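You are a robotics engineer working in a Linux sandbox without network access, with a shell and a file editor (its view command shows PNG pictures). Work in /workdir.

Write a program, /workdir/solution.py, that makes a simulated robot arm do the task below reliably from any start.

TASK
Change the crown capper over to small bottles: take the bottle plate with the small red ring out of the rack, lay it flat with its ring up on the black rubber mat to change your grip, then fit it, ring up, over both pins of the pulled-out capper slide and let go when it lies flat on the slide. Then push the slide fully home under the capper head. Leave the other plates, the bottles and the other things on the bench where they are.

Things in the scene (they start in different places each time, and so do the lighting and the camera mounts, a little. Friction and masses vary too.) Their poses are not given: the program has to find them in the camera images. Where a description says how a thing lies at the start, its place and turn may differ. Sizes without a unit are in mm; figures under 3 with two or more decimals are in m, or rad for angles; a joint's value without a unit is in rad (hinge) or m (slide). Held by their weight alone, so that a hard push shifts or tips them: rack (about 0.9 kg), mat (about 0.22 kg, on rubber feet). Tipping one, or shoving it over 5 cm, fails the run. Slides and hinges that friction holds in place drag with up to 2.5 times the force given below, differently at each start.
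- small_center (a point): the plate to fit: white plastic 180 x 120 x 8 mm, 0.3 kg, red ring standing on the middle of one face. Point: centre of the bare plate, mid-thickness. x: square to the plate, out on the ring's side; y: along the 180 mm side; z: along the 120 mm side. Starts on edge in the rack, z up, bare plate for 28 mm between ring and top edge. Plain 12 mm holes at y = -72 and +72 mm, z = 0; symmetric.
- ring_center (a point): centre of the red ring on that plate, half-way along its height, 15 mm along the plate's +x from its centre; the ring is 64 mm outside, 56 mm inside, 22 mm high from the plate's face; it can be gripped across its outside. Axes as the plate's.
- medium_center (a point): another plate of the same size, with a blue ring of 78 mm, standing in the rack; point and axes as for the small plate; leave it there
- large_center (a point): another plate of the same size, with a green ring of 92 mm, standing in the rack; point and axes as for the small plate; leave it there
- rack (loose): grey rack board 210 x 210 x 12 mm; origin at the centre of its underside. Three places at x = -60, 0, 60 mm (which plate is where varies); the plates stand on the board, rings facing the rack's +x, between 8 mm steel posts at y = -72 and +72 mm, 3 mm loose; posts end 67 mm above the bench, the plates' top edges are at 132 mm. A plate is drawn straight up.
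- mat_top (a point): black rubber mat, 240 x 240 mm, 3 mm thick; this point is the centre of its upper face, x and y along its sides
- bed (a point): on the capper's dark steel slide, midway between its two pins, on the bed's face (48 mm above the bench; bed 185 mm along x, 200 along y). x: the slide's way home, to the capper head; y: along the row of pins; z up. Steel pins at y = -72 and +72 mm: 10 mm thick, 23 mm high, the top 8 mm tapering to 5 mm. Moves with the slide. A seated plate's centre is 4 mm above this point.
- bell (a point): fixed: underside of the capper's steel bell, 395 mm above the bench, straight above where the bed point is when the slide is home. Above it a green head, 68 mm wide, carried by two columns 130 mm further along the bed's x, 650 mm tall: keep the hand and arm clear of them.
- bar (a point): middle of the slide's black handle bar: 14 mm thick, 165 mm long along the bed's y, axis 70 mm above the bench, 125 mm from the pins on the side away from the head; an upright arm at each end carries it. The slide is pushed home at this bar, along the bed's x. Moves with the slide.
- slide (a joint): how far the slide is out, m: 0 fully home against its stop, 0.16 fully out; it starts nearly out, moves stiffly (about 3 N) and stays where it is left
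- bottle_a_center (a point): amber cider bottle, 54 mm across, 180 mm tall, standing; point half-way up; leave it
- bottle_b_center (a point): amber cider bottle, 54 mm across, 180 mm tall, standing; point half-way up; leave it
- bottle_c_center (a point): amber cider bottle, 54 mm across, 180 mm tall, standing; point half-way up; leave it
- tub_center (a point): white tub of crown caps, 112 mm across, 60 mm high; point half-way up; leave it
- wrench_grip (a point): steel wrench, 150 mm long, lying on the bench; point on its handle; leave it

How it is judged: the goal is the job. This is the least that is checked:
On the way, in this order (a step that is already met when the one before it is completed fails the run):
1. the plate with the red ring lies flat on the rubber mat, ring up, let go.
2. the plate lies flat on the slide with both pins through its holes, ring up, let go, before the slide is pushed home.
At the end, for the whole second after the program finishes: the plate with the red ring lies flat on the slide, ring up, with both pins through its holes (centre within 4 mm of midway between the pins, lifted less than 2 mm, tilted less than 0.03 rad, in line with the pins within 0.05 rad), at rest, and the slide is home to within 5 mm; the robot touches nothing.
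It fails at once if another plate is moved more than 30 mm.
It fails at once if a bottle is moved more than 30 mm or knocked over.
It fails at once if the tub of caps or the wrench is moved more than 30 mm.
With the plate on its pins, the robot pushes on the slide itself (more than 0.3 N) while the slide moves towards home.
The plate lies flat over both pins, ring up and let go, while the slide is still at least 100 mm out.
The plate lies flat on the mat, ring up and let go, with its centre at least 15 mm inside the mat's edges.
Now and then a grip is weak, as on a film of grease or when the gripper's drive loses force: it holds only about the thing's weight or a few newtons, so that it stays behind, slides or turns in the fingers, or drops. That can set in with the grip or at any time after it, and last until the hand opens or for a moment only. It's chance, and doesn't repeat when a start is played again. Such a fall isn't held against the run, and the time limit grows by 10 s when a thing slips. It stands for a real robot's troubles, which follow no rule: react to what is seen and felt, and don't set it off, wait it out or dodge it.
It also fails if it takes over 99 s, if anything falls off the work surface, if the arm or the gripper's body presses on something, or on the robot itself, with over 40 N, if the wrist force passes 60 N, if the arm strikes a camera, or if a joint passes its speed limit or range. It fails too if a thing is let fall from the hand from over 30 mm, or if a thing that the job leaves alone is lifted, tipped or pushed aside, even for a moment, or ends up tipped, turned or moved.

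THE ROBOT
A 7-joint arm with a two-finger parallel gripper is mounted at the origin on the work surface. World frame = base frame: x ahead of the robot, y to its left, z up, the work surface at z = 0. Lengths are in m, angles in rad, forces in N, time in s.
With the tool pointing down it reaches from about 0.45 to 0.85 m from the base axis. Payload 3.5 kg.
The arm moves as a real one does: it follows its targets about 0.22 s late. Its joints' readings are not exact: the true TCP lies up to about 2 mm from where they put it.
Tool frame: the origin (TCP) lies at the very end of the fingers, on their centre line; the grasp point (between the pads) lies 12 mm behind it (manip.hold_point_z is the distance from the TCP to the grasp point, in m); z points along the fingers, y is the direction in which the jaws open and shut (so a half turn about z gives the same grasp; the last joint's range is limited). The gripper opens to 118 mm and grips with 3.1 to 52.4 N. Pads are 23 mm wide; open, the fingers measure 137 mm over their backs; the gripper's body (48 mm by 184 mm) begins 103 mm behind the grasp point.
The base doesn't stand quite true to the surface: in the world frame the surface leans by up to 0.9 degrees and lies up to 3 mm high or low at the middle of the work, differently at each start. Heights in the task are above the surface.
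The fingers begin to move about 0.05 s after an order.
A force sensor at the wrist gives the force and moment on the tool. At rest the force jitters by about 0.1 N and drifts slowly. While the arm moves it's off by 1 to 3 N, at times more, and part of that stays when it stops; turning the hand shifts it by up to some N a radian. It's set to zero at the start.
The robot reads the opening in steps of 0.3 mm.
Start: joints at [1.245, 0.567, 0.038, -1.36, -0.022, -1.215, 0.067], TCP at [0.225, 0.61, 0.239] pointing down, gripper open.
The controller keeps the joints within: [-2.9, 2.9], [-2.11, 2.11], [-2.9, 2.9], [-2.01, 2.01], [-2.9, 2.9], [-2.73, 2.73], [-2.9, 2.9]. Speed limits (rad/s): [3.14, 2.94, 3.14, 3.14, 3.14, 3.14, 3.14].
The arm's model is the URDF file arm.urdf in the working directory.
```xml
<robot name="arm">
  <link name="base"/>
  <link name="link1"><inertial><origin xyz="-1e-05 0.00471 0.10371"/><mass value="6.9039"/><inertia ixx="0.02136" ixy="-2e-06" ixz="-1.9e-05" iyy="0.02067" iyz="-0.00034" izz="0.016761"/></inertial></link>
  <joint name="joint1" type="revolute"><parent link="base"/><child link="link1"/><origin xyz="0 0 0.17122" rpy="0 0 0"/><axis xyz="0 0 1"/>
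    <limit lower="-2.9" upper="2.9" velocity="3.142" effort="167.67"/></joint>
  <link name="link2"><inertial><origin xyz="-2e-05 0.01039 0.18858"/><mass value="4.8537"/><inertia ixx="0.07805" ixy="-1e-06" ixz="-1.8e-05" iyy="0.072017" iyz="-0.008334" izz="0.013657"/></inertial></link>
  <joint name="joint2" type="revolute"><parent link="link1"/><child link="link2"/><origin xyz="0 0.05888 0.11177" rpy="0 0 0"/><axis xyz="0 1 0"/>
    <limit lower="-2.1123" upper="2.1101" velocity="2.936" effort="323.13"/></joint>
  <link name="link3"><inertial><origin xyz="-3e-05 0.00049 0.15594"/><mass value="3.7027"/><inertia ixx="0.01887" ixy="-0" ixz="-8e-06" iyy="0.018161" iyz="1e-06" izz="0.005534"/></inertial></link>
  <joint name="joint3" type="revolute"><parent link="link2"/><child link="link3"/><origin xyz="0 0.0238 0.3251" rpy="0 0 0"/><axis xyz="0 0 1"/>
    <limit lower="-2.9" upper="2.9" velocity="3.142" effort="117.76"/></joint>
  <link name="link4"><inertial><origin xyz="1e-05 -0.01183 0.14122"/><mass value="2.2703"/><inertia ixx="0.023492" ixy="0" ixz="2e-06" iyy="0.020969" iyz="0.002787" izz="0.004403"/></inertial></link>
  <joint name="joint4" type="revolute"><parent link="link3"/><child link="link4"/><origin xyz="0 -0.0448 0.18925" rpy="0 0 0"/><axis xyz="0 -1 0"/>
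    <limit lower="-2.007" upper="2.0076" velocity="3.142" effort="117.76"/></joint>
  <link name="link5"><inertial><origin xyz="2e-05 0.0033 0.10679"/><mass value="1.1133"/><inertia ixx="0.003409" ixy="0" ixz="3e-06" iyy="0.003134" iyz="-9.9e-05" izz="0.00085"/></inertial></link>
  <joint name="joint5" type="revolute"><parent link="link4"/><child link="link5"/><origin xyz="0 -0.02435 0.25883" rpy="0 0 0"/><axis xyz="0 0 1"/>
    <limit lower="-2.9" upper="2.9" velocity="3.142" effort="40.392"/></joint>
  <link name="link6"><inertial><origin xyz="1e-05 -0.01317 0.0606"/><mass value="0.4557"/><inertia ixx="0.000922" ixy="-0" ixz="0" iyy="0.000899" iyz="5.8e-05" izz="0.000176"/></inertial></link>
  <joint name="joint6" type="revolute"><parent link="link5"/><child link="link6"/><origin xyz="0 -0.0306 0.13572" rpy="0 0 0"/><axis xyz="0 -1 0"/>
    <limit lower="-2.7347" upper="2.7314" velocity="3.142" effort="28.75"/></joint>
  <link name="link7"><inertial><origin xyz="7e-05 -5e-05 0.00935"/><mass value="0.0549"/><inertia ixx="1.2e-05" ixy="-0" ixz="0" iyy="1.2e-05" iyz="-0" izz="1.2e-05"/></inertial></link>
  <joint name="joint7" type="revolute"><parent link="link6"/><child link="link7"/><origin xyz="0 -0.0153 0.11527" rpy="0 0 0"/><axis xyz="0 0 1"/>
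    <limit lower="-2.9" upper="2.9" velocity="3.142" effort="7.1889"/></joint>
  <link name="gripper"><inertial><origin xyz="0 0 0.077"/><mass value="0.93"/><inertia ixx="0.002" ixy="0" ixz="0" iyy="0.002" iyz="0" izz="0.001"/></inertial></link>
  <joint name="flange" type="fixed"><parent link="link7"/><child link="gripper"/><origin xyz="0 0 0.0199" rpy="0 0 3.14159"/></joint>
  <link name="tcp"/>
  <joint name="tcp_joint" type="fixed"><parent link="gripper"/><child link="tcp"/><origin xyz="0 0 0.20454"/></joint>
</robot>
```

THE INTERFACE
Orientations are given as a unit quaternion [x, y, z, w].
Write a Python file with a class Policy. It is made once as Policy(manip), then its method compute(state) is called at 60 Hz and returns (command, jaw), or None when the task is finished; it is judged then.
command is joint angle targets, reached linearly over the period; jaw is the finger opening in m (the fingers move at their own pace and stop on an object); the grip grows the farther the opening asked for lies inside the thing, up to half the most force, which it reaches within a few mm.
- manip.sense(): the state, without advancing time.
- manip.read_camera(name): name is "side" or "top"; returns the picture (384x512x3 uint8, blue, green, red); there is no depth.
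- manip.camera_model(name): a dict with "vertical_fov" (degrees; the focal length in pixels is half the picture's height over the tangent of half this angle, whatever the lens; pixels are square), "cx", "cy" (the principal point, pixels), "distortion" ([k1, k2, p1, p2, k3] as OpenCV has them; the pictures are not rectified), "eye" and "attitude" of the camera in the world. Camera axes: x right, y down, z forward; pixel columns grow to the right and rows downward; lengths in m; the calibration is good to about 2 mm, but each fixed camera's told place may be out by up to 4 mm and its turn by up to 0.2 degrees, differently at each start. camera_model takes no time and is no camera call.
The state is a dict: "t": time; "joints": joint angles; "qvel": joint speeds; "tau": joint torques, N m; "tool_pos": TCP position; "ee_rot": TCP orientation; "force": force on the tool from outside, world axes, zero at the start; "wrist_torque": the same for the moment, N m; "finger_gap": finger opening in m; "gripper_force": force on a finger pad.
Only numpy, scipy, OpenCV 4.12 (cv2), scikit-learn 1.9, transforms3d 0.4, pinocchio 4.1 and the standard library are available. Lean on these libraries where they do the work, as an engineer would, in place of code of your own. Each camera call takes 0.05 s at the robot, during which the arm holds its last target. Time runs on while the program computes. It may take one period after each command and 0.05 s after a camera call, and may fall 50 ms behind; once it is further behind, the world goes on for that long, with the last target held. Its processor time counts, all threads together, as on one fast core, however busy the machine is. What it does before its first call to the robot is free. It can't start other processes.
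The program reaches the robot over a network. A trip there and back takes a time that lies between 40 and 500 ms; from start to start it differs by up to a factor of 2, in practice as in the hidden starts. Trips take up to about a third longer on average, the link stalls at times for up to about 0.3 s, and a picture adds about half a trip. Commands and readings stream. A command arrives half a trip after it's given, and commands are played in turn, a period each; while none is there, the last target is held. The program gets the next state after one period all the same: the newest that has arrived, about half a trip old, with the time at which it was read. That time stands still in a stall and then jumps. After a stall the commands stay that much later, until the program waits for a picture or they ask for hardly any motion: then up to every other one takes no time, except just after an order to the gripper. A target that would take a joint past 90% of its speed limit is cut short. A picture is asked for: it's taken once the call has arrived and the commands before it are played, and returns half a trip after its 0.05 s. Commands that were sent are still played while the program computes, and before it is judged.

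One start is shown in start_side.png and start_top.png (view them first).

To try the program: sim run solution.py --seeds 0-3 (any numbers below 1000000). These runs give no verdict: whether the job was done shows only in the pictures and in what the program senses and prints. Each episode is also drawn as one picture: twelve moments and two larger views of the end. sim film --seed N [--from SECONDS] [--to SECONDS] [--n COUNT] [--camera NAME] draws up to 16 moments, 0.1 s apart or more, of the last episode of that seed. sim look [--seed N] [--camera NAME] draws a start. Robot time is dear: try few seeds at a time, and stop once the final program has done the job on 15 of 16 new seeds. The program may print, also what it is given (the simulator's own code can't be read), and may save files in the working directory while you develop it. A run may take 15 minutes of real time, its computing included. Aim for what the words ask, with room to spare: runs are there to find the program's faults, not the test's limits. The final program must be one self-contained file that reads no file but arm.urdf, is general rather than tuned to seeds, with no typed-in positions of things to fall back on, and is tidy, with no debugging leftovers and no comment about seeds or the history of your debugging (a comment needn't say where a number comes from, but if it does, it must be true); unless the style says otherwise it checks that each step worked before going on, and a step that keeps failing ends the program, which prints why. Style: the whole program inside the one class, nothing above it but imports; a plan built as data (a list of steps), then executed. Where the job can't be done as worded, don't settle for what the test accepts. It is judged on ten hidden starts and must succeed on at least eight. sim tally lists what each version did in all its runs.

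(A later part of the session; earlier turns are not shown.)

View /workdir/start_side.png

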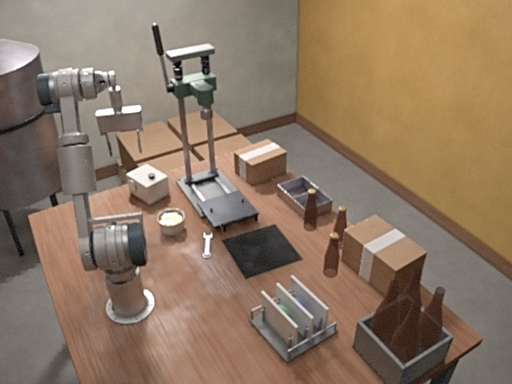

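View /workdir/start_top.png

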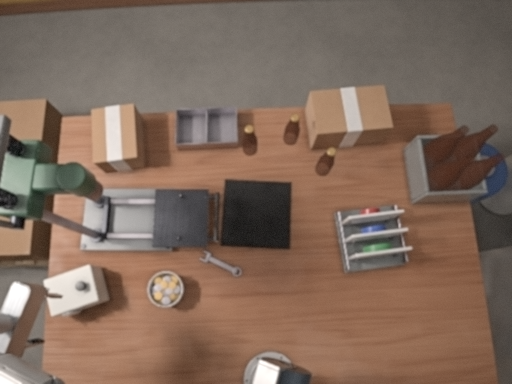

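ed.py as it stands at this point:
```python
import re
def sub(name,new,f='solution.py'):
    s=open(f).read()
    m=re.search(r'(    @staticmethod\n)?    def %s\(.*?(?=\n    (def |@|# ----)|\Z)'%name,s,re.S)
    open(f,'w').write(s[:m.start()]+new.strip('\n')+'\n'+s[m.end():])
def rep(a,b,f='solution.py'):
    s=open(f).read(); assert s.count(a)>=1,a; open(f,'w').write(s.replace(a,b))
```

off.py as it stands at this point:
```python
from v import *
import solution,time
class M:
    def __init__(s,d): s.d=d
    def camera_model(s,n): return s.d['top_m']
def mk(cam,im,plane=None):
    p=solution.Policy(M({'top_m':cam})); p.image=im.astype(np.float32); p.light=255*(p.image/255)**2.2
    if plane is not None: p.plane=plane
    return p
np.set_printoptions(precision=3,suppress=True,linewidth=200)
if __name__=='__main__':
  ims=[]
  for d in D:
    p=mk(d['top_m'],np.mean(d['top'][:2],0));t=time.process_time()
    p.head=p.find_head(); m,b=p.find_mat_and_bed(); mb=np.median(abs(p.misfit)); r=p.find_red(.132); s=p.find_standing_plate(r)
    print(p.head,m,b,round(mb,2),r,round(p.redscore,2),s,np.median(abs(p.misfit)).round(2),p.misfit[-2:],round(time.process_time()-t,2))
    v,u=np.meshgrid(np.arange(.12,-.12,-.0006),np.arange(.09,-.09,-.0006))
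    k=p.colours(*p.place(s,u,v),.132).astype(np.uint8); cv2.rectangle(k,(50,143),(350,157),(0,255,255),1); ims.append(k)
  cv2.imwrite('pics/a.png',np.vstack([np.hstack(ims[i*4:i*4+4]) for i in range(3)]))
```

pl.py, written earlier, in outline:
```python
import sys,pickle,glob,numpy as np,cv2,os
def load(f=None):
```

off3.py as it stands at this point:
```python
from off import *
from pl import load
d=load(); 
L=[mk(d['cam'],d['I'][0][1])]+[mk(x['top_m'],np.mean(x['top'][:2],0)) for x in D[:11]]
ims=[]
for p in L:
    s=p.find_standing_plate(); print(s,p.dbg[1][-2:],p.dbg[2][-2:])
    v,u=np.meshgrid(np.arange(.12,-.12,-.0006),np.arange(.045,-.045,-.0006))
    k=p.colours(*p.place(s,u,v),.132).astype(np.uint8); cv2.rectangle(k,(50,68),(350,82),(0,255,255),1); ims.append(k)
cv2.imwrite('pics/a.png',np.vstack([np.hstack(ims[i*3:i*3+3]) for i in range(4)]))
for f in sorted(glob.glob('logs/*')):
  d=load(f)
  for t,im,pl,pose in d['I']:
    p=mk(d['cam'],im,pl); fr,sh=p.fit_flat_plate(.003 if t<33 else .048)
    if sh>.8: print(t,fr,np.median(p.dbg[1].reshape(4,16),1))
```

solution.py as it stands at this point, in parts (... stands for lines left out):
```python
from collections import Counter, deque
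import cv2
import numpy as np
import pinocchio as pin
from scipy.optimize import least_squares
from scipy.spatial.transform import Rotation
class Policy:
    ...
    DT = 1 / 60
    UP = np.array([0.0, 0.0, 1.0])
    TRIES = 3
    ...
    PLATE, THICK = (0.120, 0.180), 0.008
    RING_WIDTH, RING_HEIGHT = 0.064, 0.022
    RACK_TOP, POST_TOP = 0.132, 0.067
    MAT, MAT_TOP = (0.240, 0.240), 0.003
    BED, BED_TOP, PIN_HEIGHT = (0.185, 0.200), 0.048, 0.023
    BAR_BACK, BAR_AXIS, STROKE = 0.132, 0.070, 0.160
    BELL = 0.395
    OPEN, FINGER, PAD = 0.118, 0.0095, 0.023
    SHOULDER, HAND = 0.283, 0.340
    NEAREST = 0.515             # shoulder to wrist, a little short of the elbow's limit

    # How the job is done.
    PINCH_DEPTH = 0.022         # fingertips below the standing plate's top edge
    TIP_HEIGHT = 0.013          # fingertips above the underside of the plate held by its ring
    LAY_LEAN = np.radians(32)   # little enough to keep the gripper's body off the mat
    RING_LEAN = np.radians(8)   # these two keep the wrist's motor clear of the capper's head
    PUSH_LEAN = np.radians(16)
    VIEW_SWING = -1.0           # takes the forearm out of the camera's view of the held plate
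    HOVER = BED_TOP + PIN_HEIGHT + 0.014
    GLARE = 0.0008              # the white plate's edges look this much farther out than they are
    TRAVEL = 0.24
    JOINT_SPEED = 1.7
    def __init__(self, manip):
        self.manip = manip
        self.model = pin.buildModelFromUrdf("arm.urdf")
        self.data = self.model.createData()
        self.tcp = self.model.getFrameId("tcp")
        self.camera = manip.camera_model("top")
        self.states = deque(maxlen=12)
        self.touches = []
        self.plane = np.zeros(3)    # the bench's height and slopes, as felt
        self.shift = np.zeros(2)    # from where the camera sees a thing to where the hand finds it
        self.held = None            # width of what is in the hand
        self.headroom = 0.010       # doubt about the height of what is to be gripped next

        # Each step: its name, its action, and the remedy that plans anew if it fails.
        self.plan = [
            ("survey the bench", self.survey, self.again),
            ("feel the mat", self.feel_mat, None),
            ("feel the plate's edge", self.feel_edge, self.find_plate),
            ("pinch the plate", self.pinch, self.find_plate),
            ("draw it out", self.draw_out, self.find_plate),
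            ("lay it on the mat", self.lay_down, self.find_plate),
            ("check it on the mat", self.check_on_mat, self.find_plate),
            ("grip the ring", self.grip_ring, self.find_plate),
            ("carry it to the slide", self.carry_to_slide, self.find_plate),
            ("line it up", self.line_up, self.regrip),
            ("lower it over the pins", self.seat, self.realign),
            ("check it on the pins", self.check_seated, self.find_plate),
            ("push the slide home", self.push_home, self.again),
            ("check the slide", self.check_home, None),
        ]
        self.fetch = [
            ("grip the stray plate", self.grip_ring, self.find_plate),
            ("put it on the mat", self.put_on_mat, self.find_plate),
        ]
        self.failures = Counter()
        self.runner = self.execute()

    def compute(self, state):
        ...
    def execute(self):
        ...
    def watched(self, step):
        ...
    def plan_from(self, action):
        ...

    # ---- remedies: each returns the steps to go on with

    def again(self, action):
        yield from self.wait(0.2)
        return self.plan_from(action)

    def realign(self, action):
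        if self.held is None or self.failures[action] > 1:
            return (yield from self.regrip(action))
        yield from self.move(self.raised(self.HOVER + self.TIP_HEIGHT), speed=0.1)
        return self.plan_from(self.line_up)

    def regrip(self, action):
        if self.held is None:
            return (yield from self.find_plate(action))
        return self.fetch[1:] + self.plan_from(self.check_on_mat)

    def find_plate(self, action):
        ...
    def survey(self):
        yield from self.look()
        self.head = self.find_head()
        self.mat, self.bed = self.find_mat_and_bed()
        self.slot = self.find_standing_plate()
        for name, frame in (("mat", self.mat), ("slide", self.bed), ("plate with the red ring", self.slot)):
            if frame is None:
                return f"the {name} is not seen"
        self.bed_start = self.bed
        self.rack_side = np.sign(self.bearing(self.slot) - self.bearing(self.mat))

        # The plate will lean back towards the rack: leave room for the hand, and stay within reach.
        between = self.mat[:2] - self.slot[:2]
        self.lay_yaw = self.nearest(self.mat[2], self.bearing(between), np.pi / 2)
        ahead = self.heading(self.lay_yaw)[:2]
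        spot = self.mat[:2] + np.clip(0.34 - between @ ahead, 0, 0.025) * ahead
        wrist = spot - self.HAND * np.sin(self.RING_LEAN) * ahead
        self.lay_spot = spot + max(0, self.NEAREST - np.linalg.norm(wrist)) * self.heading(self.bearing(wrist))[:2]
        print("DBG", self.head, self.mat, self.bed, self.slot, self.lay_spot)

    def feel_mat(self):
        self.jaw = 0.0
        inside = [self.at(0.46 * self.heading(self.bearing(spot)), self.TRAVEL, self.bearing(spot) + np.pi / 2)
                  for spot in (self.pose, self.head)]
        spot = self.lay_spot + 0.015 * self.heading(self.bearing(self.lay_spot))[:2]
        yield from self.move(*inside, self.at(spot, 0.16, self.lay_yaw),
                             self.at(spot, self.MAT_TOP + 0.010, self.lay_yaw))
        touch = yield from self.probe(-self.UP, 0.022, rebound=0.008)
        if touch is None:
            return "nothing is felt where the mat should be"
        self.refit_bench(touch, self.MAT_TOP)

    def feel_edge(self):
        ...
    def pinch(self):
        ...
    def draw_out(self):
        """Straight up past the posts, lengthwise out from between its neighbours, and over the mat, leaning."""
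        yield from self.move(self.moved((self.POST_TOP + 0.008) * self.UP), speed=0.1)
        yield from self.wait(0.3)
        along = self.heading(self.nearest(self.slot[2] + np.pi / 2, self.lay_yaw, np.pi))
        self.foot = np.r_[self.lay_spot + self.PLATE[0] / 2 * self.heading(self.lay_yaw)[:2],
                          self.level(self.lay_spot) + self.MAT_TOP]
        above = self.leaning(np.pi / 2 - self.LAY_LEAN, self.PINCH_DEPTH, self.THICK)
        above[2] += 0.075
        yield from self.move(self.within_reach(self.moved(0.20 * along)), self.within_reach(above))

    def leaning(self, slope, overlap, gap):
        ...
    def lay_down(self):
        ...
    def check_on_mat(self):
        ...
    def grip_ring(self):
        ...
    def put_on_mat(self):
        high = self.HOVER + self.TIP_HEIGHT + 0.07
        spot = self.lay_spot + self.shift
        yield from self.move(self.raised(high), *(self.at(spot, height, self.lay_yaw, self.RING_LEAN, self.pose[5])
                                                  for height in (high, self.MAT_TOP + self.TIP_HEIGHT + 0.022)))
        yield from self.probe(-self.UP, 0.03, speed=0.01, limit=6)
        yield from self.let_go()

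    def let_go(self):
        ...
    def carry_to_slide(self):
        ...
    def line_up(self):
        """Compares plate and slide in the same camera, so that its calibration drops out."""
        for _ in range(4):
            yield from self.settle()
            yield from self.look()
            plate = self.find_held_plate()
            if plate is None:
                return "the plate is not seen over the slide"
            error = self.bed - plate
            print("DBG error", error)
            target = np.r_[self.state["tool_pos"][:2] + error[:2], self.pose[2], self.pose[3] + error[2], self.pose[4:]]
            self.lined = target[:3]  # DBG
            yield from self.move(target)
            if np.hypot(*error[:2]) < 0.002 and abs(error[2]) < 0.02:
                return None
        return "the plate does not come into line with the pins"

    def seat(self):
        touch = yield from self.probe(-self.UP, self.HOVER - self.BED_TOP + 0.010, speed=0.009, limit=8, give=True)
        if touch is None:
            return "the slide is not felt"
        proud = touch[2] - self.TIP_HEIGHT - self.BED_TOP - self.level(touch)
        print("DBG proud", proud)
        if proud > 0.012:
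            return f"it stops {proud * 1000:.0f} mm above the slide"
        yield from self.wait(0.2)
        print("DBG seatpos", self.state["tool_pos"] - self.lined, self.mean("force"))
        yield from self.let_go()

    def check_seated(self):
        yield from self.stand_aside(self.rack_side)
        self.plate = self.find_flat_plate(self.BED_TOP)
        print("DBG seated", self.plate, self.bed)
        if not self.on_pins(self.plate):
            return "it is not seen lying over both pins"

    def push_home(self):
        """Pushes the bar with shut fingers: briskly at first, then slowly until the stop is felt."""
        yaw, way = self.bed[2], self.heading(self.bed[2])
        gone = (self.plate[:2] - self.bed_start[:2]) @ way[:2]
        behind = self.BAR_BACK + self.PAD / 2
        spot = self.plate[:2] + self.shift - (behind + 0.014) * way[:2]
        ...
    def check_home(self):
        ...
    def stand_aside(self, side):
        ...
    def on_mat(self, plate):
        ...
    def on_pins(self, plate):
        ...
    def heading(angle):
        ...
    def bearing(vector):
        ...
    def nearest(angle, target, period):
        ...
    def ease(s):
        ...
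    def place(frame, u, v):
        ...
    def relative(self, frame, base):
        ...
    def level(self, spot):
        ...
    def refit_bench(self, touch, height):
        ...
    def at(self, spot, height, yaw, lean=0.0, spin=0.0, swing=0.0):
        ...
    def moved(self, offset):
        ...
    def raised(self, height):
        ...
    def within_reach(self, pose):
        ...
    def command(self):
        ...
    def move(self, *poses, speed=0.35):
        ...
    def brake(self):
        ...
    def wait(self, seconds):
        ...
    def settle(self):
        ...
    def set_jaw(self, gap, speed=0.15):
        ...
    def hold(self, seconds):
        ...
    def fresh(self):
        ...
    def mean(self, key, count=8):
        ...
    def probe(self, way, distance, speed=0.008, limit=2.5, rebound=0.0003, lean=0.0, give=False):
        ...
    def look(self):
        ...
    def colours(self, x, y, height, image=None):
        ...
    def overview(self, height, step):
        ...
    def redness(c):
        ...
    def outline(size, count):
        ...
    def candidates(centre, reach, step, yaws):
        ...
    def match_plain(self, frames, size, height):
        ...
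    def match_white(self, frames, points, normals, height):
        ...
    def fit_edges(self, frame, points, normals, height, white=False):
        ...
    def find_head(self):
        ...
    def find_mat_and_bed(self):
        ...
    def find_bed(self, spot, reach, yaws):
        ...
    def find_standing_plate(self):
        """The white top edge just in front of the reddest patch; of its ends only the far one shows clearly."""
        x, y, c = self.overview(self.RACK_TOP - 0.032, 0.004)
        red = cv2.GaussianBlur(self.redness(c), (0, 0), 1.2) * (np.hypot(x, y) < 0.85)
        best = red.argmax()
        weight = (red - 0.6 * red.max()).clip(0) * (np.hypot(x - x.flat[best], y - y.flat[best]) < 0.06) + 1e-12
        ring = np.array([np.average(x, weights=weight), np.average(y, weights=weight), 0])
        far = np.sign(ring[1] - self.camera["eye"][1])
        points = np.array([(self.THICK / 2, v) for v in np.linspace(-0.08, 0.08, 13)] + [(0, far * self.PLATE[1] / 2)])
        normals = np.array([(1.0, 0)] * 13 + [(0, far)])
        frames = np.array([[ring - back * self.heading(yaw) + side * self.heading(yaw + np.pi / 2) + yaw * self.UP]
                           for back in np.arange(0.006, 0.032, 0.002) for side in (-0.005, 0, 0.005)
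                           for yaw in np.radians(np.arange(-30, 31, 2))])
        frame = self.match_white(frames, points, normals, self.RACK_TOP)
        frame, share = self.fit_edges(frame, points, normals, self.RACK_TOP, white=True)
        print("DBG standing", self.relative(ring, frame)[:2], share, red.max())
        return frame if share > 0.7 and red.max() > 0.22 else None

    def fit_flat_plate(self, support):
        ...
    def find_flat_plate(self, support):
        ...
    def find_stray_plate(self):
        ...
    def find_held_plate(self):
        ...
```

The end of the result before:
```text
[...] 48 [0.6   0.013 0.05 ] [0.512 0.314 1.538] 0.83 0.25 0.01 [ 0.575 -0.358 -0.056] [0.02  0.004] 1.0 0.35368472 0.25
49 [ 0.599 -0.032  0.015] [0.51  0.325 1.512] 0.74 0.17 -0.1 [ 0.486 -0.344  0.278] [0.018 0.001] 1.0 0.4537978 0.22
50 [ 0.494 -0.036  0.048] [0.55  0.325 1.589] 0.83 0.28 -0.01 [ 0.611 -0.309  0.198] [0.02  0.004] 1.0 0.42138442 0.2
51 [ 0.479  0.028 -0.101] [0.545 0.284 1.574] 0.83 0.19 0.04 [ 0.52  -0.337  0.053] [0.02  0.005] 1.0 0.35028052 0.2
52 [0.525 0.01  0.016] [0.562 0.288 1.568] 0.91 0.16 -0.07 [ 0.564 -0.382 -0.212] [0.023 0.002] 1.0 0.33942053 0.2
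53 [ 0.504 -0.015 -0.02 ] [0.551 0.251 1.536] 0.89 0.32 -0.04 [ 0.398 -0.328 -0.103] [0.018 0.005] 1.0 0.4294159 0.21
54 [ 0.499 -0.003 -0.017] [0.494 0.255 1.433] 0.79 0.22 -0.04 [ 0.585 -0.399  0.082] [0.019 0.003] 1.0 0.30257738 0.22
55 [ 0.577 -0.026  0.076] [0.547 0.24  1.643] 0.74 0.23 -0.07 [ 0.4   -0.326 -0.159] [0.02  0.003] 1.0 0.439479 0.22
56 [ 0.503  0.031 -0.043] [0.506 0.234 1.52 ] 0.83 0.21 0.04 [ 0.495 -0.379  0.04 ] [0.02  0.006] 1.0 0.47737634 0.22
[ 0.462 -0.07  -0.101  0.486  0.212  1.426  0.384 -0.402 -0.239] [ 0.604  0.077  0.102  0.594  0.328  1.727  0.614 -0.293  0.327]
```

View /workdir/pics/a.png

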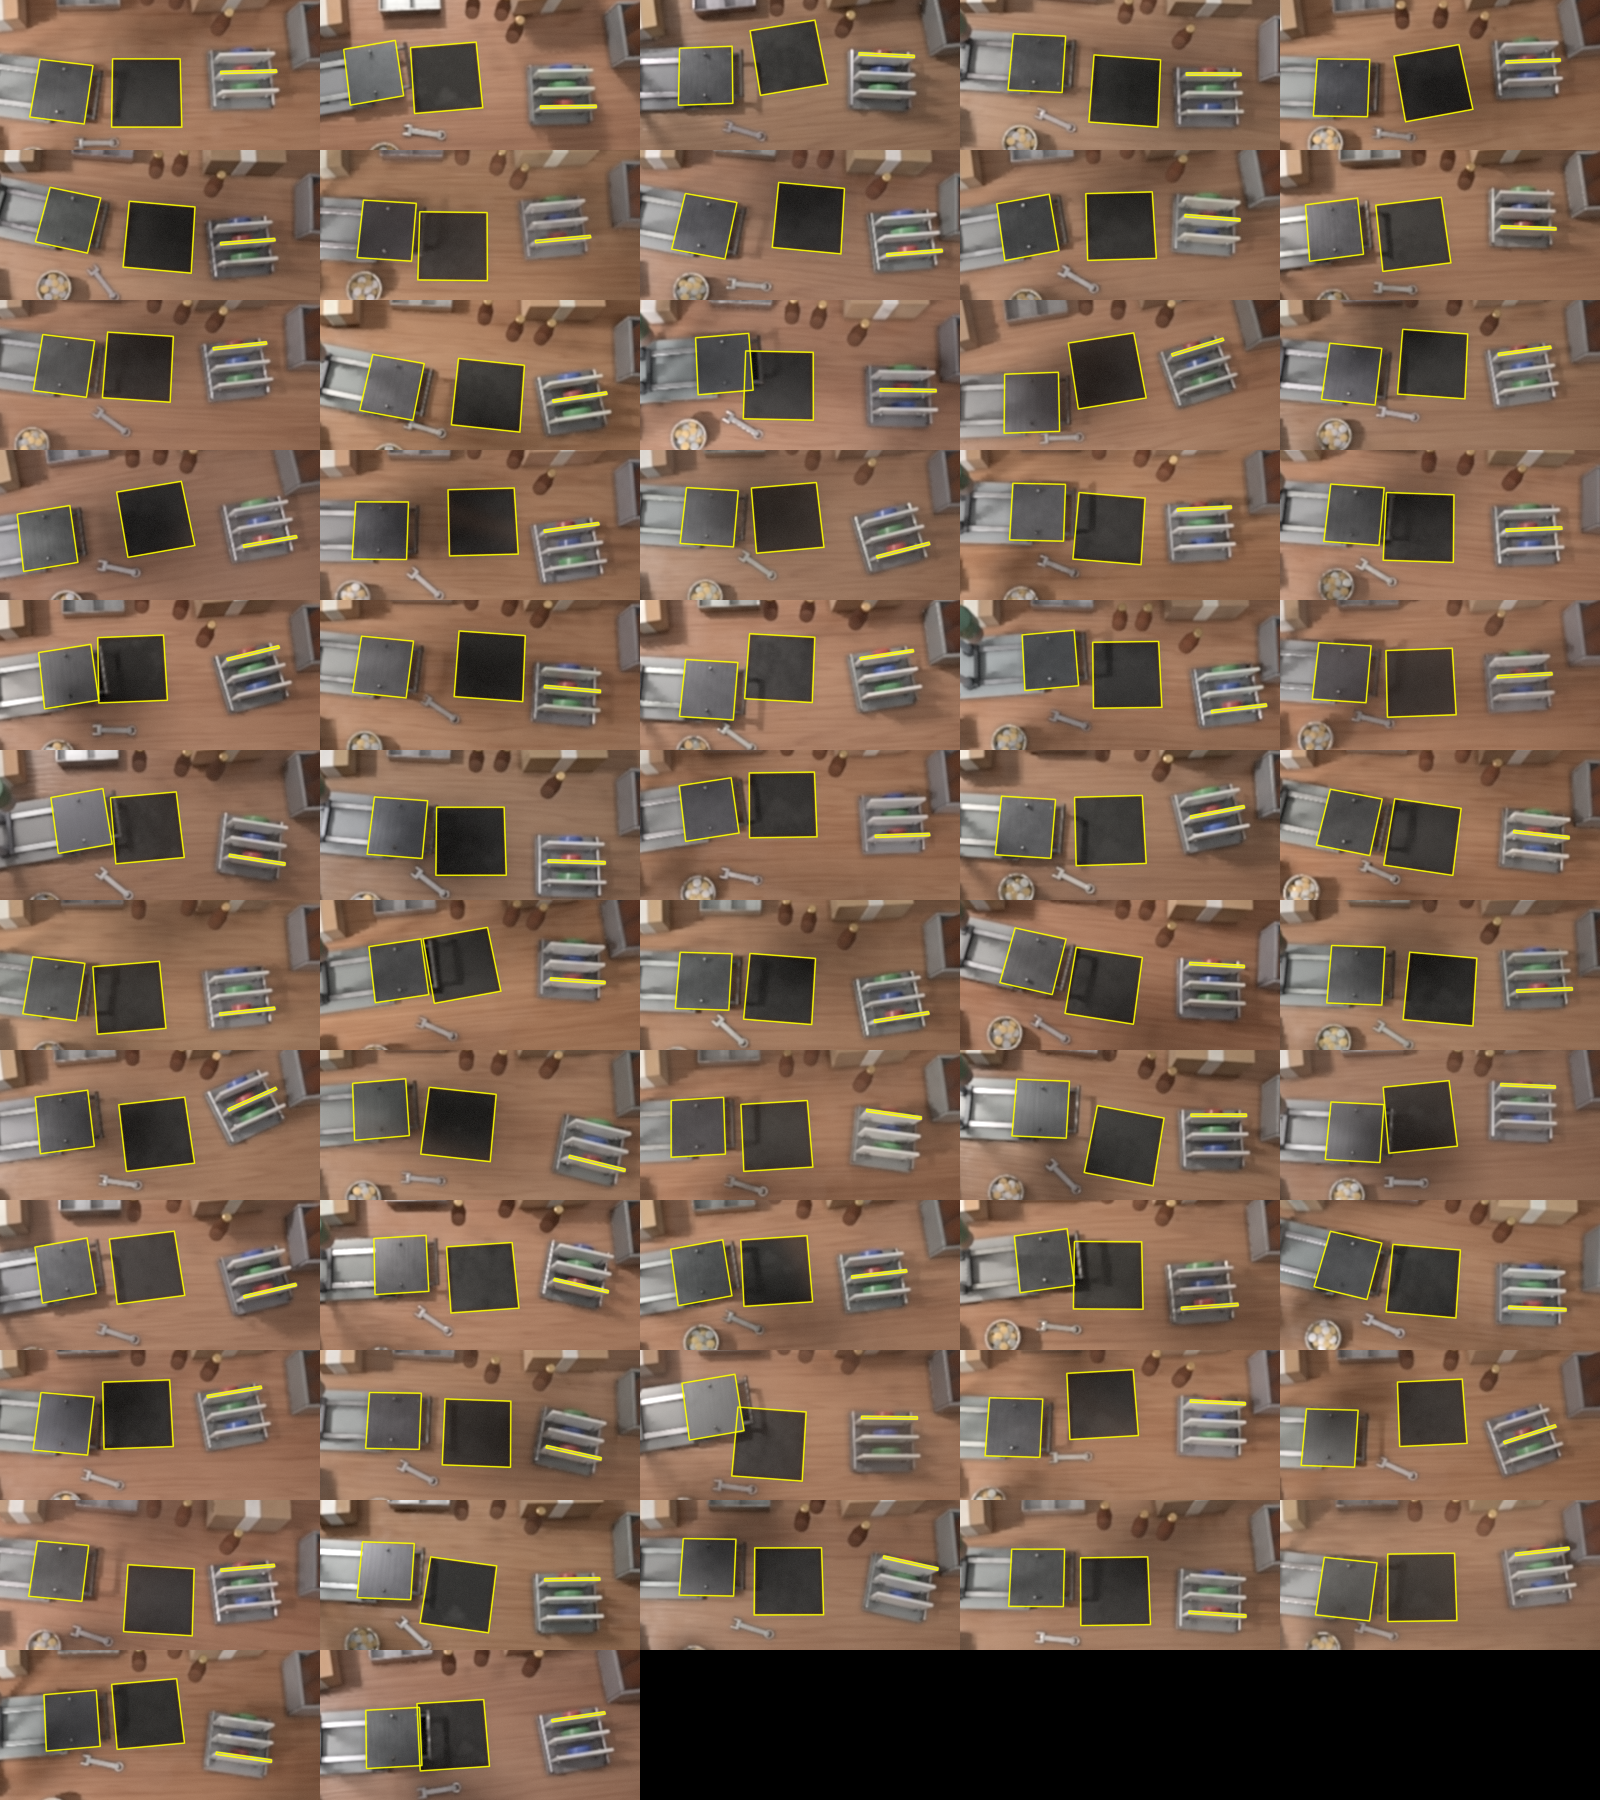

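```bash
cd /workdir; python3 - <<'E'
from ed import *
s=open('solution.py').read()
a=s.index("\n        # The plate will lean back"); b=s.index("    def feel_mat")
s=s[:a]+'''        self.choose_lay_spot()

    def choose_lay_spot(self):
        """As near the mat's middle as leaves room for the plate's foot short of the slide's handle,
        which may overhang the mat, and for the leaning hand short of the rack."""
        self.lay_yaw = self.nearest(self.mat[2], self.bearing(self.mat - self.slot), np.pi / 2)
        ahead, base = self.heading(self.lay_yaw)[:2], np.r_[self.mat[:2], self.lay_yaw]
        handle = min((self.place(self.bed, -self.BAR_BACK, v) - base[:2]) @ ahead for v in (-0.09, 0.09))
        rack = max((self.place(self.slot, u, v) - base[:2]) @ ahead for u in (-0.09, 0.09) for v in (-0.09, 0.09))
        most, least = handle - self.PLATE[0] / 2, rack + self.HAND_ROOM
        margin = min(0.035, (most - least) / 2)
        spot = base[:2] + np.clip(np.clip(0, least + margin, most - margin), -0.06, 0.06) * ahead
        wrist = spot - self.HAND * np.sin(self.RING_LEAN) * ahead
        self.lay_spot = spot + max(0, self.NEAREST - np.linalg.norm(wrist)) * self.heading(self.bearing(wrist))[:2]
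        t = (self.lay_spot - base[:2]) @ ahead  # DBG
        print("DBG", self.mat, self.bed, self.slot, self.relative(np.r_[self.lay_spot, 0], base)[:2], np.array([most - t, t - least]))

'''+s[b:]
open('solution.py','w').write(s)
rep("    RING_LEAN = np","    HAND_ROOM = 0.19            # how far behind the laid plate's centre the hand reaches at rack height\n    RING_LEAN = np")
rep("NEAREST = 0.515 ","NEAREST = 0.512 ")
rep("0.03, speed=0.01, limit=6)","0.03, limit=4)")
rep("np.arange(-30, 31, 2))])","np.arange(-36, 37, 2))])")
rep("share > 0.7 and red.max() > 0.22","share > 0.7 and red.max() > 0.18")
rep('''        red = cv2.GaussianBlur(self.redness(c), (0, 0), 1.2) * (np.hypot(x, y) < 0.85)
''','''        white = cv2.dilate(c.min(axis=2), np.ones((13, 5))) > np.median(c.min(axis=2)) + 0.2
        red = cv2.GaussianBlur(self.redness(c), (0, 0), 1.2) * white * (np.hypot(x, y) < 0.85)
        self.dbgr = (x, y, red, cv2.dilate(c.min(axis=2), np.ones((13, 5))).flat[red.argmax()] - np.median(c.min(axis=2)))
''')
E
cat > off5.py <<'E'
from off import *
import io,contextlib
ims=[]
for i,d in enumerate(D):
    p=mk(d['top_m'],np.mean(d['top'][:2],0))
    with contextlib.redirect_stdout(io.StringIO()) as f:
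        p.head=p.find_head(); p.mat,p.bed=p.find_mat_and_bed(); p.slot=p.find_standing_plate(); p.choose_lay_spot()
    x,y,r,w=p.dbgr;b=r.argmax()
    print(i,f.getvalue().split('\n')[1].split('] ',3)[3],r.max().round(2),(r*(np.hypot(x-x.flat[b],y-y.flat[b])>.06)).max().round(2),w.round(2))
    u,v=np.meshgrid(np.arange(-.014,.014,.00035),np.arange(-.014,.014,.00035));k=[]
    for s in(-.072,.072):
        a=p.colours(*p.place(p.bed,u,v+s),.068); a=((a-a.mean())*3+110).clip(0,255).astype('uint8'); cv2.circle(a,(40,40),10,(0,255,255),1);k.append(a)
    ims.append(np.vstack(k+[k[0][:6]*0]))
while len(ims)%19: ims.append(ims[0]*0)
cv2.imwrite('pics/a.png',np.vstack([np.hstack(ims[i:i+19]) for i in range(0,len(ims),19)]))
E
python3 off5.py
```

View /workdir/pics/a.png

```text
0 [-0.002 -0.019] [0.087 0.04 ] 0.45 0.16 0.65
1 [0. 0.] [0.05  0.096] 0.5 0.14 0.62
2 [ 0.025 -0.   ] [0.066 0.035] 0.31 0.17 0.68
3 [ 0.044 -0.027] [0.075 0.032] 0.4 0.17 0.66
4 [0. 0.] [0.108 0.035] 0.39 0.16 0.7
5 [ 0.049 -0.   ] [0.073 0.035] 0.49 0.15 0.59
6 [-0.007 -0.03 ] [0.037 0.057] 0.41 0.12 0.63
7 [0. 0.] [0.157 0.04 ] 0.53 0.18 0.66
8 [0.035 0.   ] [0.083 0.035] 0.35 0.16 0.68
9 [0. 0.] [0.077 0.081] 0.42 0.13 0.67
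10 [0. 0.] [0.06  0.035] 0.39 0.15 0.66
11 [ 0.047 -0.022] [0.09  0.033] 0.47 0.14 0.63
12 [-0.047 -0.   ] [0.035 0.081] 0.48 0.13 0.61
13 [ 0.028 -0.   ] [0.041 0.035] 0.39 0.13 0.56
14 [0.037 0.   ] [0.05  0.035] 0.36 0.15 0.66
15 [0. 0.] [0.19 0.06] 0.44 0.14 0.61
16 [ 0.048 -0.   ] [0.11  0.035] 0.48 0.16 0.7
17 [0. 0.] [0.067 0.064] 0.51 0.1 0.6
18 [ 0.024 -0.007] [0.033 0.033] 0.39 0.15 0.76
19 [-0.009  0.   ] [0.035 0.067] 0.47 0.18 0.67
20 [-0.017 -0.   ] [0.035 0.086] 0.4 0.17 0.61
21 [ 0.06 -0.  ] [0.116 0.035] 0.49 0.16 0.61
22 [0. 0.] [0.05  0.052] 0.48 0.2 0.62
23 [0. 0.] [0.071 0.057] 0.5 0.17 0.71
24 [0. 0.] [0.071 0.054] 0.4 0.14 0.6
25 [-0.003  0.   ] [0.03 0.03] 0.5 0.16 0.65
26 [0. 0.] [0.051 0.042] 0.52 0.14 0.6
27 [0. 0.] [0.056 0.102] 0.49 0.15 0.72
28 [0. 0.] [0.085 0.046] 0.48 0.15 0.71
29 [ 0.   -0.02] [0.06  0.091] 0.45 0.17 0.77
30 [-0.002 -0.039] [0.049 0.091] 0.5 0.15 0.68
31 [-0.008 -0.   ] [0.035 0.047] 0.46 0.13 0.71
32 [0. 0.] [0.07  0.098] 0.5 0.14 0.64
33 [-0.001 -0.019] [0.058 0.062] 0.39 0.14 0.65
34 [ 0.003 -0.004] [0.092 0.035] 0.49 0.12 0.57
35 [ 0.018 -0.   ] [0.102 0.035] 0.52 0.18 0.6
36 [0. 0.] [0.065 0.151] 0.41 0.13 0.62
37 [0. 0.] [0.076 0.089] 0.28 0.16 0.78
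38 [ 0.056 -0.012] [0.047 0.035] 0.39 0.18 0.63
39 [-0.013 -0.   ] [0.035 0.056] 0.25 0.11 0.63
40 [0. 0.] [0.087 0.089] 0.57 0.14 0.62
41 [ 0.03 -0.  ] [0.06  0.035] 0.43 0.14 0.64
42 [0. 0.] [0.057 0.045] 0.44 0.12 0.65
43 [-0.006  0.   ] [0.023 0.023] 0.54 0.12 0.46
44 [0. 0.] [0.057 0.076] 0.49 0.14 0.78
45 [ 0.012 -0.   ] [0.037 0.035] 0.38 0.14 0.63
46 [0.025 0.   ] [0.075 0.035] 0.42 0.1 0.59
47 [-0.041 -0.058] [0.033 0.05 ] 0.31 0.1 0.53
48 [0. 0.] [0.105 0.08 ] 0.35 0.17 0.71
49 [ 0.025 -0.   ] [0.135 0.035] 0.45 0.14 0.67
50 [ 0.047 -0.017] [0.116 0.033] 0.42 0.17 0.66
51 [ 0.002 -0.037] [0.059 0.068] 0.35 0.12 0.68
52 [0. 0.] [0.084 0.094] 0.34 0.17 0.64
53 [ 0.007 -0.006] [0.067 0.034] 0.43 0.17 0.63
54 [-0.001 -0.012] [0.057 0.105] 0.3 0.18 0.62
55 [0.044 0.   ] [0.031 0.031] 0.44 0.14 0.63
56 [-0.026 -0.011] [0.035 0.097] 0.48 0.17 0.63
```

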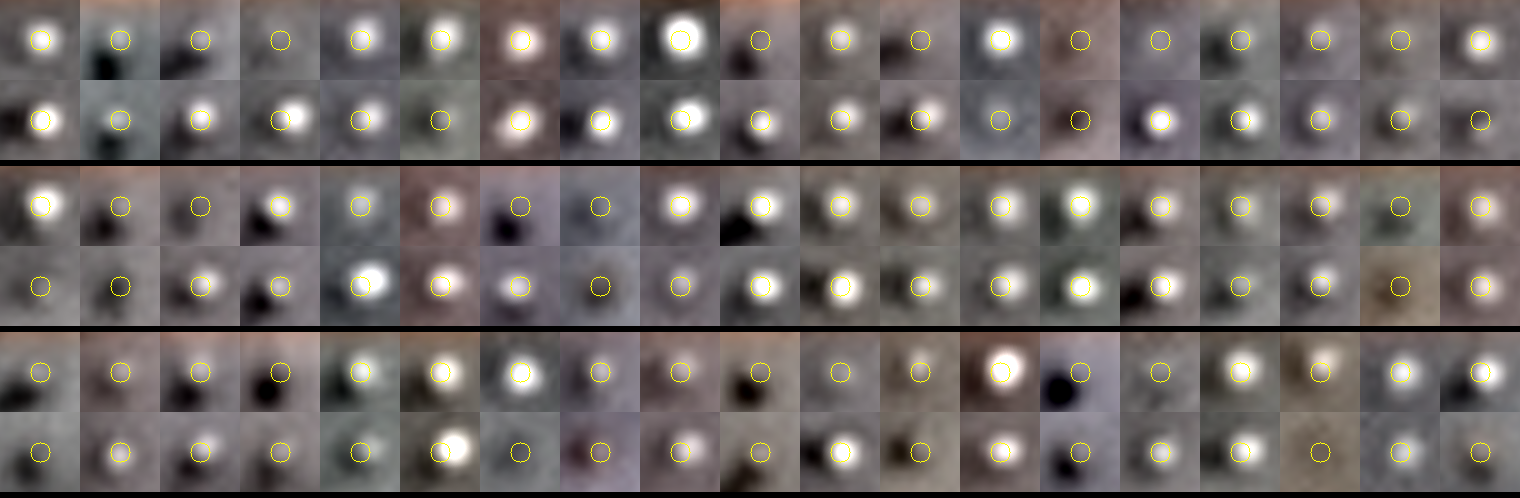

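```bash
cd /workdir; python3 - <<'E'
from ed import *
sub('seat','''
    def seat(self):
        """Lowers the plate until it lies on the slide; if it lands on the pins' tips, tries around that spot."""
        centre = self.pose[:2].copy()
        around = [0.0035 * self.heading(self.bed[2] + turn * np.pi / 2)[:2] for turn in (0, 2, 1, 3)]
        for offset in [np.zeros(2)] + around:
            yield from self.move(np.r_[centre + offset, self.pose[2:]])
            drop = self.pose[2] - self.level(centre) - self.TIP_HEIGHT - self.BED_TOP + 0.012
            touch = yield from self.probe(-self.UP, drop, speed=0.009, limit=7, give=True)
            if touch is None:
                return "the slide is not felt"
            proud = touch[2] - self.level(centre) - self.TIP_HEIGHT - self.BED_TOP
            print("DBG proud", proud, touch[:2] - centre)
            if proud < self.PIN_HEIGHT / 2:
                yield from self.wait(0.2)
                yield from self.let_go()
                return None
            yield from self.move(self.moved(0.009 * self.UP))
        return f"it stops {proud * 1000:.0f} mm above the slide"
''')
s=open('solution.py').read()
a=s.index("    def realign"); b=s.index("    def regrip"); open('solution.py','w').write(s[:a]+s[b:])
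rep("self.seat, self.realign","self.seat, self.regrip")
rep("            self.lined = target[:3]  # DBG\n","")
rep("np.median(c.min(axis=2)) + 0.2","np.median(c.min(axis=2)) + 0.33")
rep("self.UP), speed=0.1)\n        yield from self.wait(0.3)","self.UP), speed=0.06)\n        yield from self.wait(0.2)")
E
python3 off5.py | awk '{print $(NF-2),$(NF-1)}' | tr '\n' ';'
cat > moved.py <<'E'
from off import *
from pl import load
import sys
def moved(f):
    d=load(f); I=d['I']; 
    import io,contextlib
    with contextlib.redirect_stdout(io.StringIO()):
        p=mk(d['cam'],I[0][1]); p.head=p.find_head(); m,b=p.find_mat_and_bed(); s=p.find_standing_plate()
    k=[i for i in I if i[3][6]<-.9]
    if not k: return
    q=mk(d['cam'],k[-1][1]); out=[]
    pts=np.array([(.004,v) for v in np.linspace(-.07,.07,13)]+[(0,-.09)]); n=np.array([(1.,0)]*13+[(0,-1)])
    for u in(-.12,-.06,.06,.12):
        fr=np.array([*p.place(s,u,0),s[2]]); a,sa=p.fit_edges(fr,pts,n,.132,True)
        if sa>.8 and np.median(p.dbg[2])>60: c,_=q.fit_edges(a,pts,n,.132,True); out.append(((c-a)*1e3).round(1))
    print(f,'plates',*out,'mat',((q.fit_edges(m,*p.outline(p.MAT,16),.003)[0]-m)*1e3).round(1))
for f in sys.argv[1:]: moved(f)
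E
cat solution.py devtail.py > dev.py; sim run dev.py --seeds 21,22,25,26 | grep -v "standing\|touch"; python3 moved.py logs/*
```

```text
0.45 0.14;0.5 0.14;0.31 0.13;0.4 0.12;0.39 0.14;0.49 0.14;0.41 0.11;0.53 0.17;0.35 0.08;0.42 0.09;0.39 0.14;0.47 0.13;0.48 0.12;0.39 0.12;0.36 0.14;0.44 0.13;0.48 0.15;0.51 0.1;0.39 0.15;0.47 0.08;0.4 0.15;0.49 0.16;0.48 0.16;0.5 0.09;0.4 0.12;0.5 0.12;0.52 0.13;0.49 0.15;0.48 0.12;0.45 0.15;0.5 0.09;0.46 0.07;0.5 0.11;0.39 0.12;0.49 0.12;0.52 0.15;0.41 0.12;0.28 0.08;0.39 0.13;0.25 0.1;0.57 0.14;0.43 0.14;0.44 0.12;0.54 0.11;0.49 0.13;0.38 0.12;0.42 0.09;0.31 0.1;0.35 0.13;0.45 0.14;0.42 0.15;0.35 0.1;0.34 0.13;0.43 0.12;0.3 0.13;0.44 0.11;0.48 0.15;seed 21: ran (75.53 s, 0.13 s of it while the program computed)
  peaks (forces smoothed over 0.04 s; joint_speed as a share of its limit): {'wrist_N': 20.82, 'joint_speed': 0.54}
  printed:
      0.0 s: survey the bench
    DBG [ 0.5763 -0.0175 -0.0058] [0.5002 0.2542 1.4422] [ 0.5784 -0.316   0.134 ] [ 0.0282 -0.    ] [0.041 0.035]
      0.4 s: feel the mat
      5.6 s: feel the plate's edge
     10.4 s: pinch the plate
    DBG [-0.0012 -0.0002] [0.2825 0.8927 0.0521] 0.007936
     17.0 s: draw it out
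     21.0 s: lay it on the mat
    DBG slid 0.0004661505589766507 False
     28.1 s: check it on the mat
    DBG ring 0.003 0.8609564 1.0
    DBG [0.5853 0.0166 1.5577] [0.5001 0.2537 1.4408]
     30.3 s: grip the ring
     36.1 s: carry it to the slide
     36.8 s: could not carry it to the slide: the plate slipped out of the fingers
    DBG ring 0.003 0.86427444 1.0
     38.9 s: check it on the mat
    DBG ring 0.003 0.86314106 1.0
    DBG [0.582  0.0166 1.5657] [0.5    0.254  1.4373]
     39.9 s: grip the ring
     45.1 s: carry it to the slide
     47.0 s: line it up
    DBG held 1.0
    DBG error [-0.0028 -0.0008  0.0065]
    DBG held 1.0
    DBG error [0.0009 0.0007 0.0003]
     49.4 s: lower it over the pins
    DBG proud -4.856389562069019e-05 [ 0.0001 -0.    ]
     55.1 s: check it on the pins
    DBG ring 0.048 0.87851894 1.0
    DBG seated [0.5011 0.2542 1.4366] [0.5    0.254  1.4373]
     57.9 s: push the slide home
    DBG travel 0.15415952890117746
     71.5 s: check the slide
    DBG ring 0.048 0.8955366 1.0
    DBG home 0.15521049760774014 -0.0001416704602704641 -0.001346912717586024
    Done: the plate is on its pins and the slide is home.
    logs/219680145.pkl
seed 22: ran (62.92 s, 0.17 s of it while the program computed)
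  peaks (forces smoothed over 0.04 s; joint_speed as a share of its limit): {'wrist_N': 38.66, 'joint_speed': 0.54}
  printed:
      0.0 s: survey the bench
    DBG [0.5153 0.0362 0.0339] [0.571  0.2276 1.7125] [ 0.4972 -0.3727  0.0365] [-0.0465 -0.    ] [0.035  0.0813]
      0.4 s: feel the mat
      6.1 s: feel the plate's edge
     11.3 s: pinch the plate
    DBG [0. 0.] [ 0.0786 -0.2134  0.0574] 0.007936
     16.6 s: draw it out
     20.6 s: lay it on the mat
    DBG slid 0.0 False
     27.7 s: check it on the mat
    DBG ring 0.003 0.8559989 0.734375
    DBG [ 0.5155 -0.0108  1.6005] [0.5721 0.2278 1.708 ]
     29.6 s: grip the ring
     35.4 s: carry it to the slide
     37.3 s: line it up
    DBG held 1.0
    DBG error [ 0.0018 -0.0004  0.0062]
     38.5 s: lower it over the pins
    DBG proud -0.0010742174263622117 [ 0.0001 -0.0002]
     44.3 s: check it on the pins
    DBG ring 0.048 0.8702889 0.75
    DBG seated [0.5721 0.2281 1.7052] [0.5721 0.2278 1.708 ]
     46.9 s: push the slide home
    DBG travel 0.1654477727059019
     59.0 s: check the slide
    DBG ring 0.048 0.86349136 0.78125
    DBG home 0.1587753969492835 -0.0024605644729627472 -0.0028419130957202388
    Done: the plate is on its pins and the slide is home.
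    logs/219645636.pkl
seed 25: ran (61.97 s, 0.16 s of it while the program computed)
  peaks (forces smoothed over 0.04 s; joint_speed as a share of its limit): {'wrist_N': 24.17, 'joint_speed': 0.54}
  printed:
      0.0 s: survey the bench
    DBG [ 0.5612 -0.0051  0.0249] [0.5194 0.224  1.5363] [ 0.474 -0.301 -0.164] [ 0.0173 -0.    ] [0.0157 0.0157]
      0.3 s: feel the mat
      5.5 s: feel the plate's edge
     10.6 s: pinch the plate
    DBG [0. 0.] [-0.0466 -0.5259 -0.0014] 0.007936
     15.9 s: draw it out
     20.2 s: lay it on the mat
    DBG slid 2.735807192648301e-05 False
     27.2 s: check it on the mat
    DBG ring 0.003 0.8533911 1.0
    DBG [0.5578 0.0134 1.5849] [0.5193 0.224  1.5366]
     29.2 s: grip the ring
     35.0 s: carry it to the slide
     36.9 s: line it up
    DBG held 1.0
    DBG error [ 0.0038 -0.0001 -0.0055]
    DBG held 1.0
    DBG error [0.0002 0.0007 0.0013]
     39.5 s: lower it over the pins
    DBG proud -0.00028425066413650946 [0.0003 0.0004]
     45.1 s: check it on the pins
    DBG ring 0.048 0.8625185 1.0
    DBG seated [0.5191 0.2243 1.5302] [0.5193 0.224  1.5366]
     47.6 s: push the slide home
    DBG travel 0.1509385871746356
     58.1 s: check the slide
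    DBG ring 0.048 0.8597529 1.0
    DBG home 0.14505875738364038 -0.0004583219600414858 -0.0047565917354106535
    Done: the plate is on its pins and the slide is home.
    logs/219651097.pkl
seed 26: ran (64.34 s, 0.09 s of it while the program computed)
  peaks (forces smoothed over 0.04 s; joint_speed as a share of its limit): {'wrist_N': 17.69, 'joint_speed': 0.54}
  printed:
      0.0 s: survey the bench
    DBG [ 0.5977  0.0306 -0.071 ] [0.555  0.3102 1.6332] [ 0.4552 -0.3214  0.1147] [0. 0.] [0.0731 0.0661]
      0.3 s: feel the mat
      5.8 s: feel the plate's edge
     10.5 s: pinch the plate
    DBG [0.0025 0.0003] [-0.3363 -0.3441  0.0595] 0.007936
     16.4 s: draw it out
     20.3 s: lay it on the mat
    DBG slid 0.0 False
     27.3 s: check it on the mat
    DBG ring 0.003 0.8618203 0.984375
    DBG [0.5953 0.0315 1.4935] [0.5551 0.3106 1.6352]
     29.3 s: grip the ring
     35.1 s: carry it to the slide
     37.0 s: line it up
    DBG held 1.0
    DBG error [ 0.0013 -0.0004  0.0056]
     38.0 s: lower it over the pins
    DBG proud -0.0010979460661159623 [-0.0002 -0.0007]
     43.8 s: check it on the pins
    DBG ring 0.048 0.86788374 1.0
    DBG seated [0.555  0.3099 1.6356] [0.5551 0.3106 1.6352]
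     46.5 s: push the slide home
    DBG travel 0.16102514187088
     60.3 s: check the slide
    DBG ring 0.048 0.8475246 0.984375
    DBG home 0.15622119090607953 -0.00030665613803706505 0.0044012559011161745
    Done: the plate is on its pins and the slide is home.
    logs/219655447.pkl
seed 21 drawn, picture: /workdir/pics/film_63_21.png
seed 22 drawn, picture: /workdir/pics/film_63_22.png
seed 25 drawn, picture: /workdir/pics/film_63_25.png
seed 26 drawn, picture: /workdir/pics/film_63_26.png
4 run
Traceback (most recent call last):
  File "/workdir/moved.py", line 17, in <module>
    for f in sys.argv[1:]: moved(f)
                           ~~~~~^^^
  File "/workdir/moved.py", line 9, in moved
    k=[i for i in I if i[3][6]<-.9]
                       ~~~~^^^
IndexError: index 6 is out of bounds for axis 0 with size 6
```

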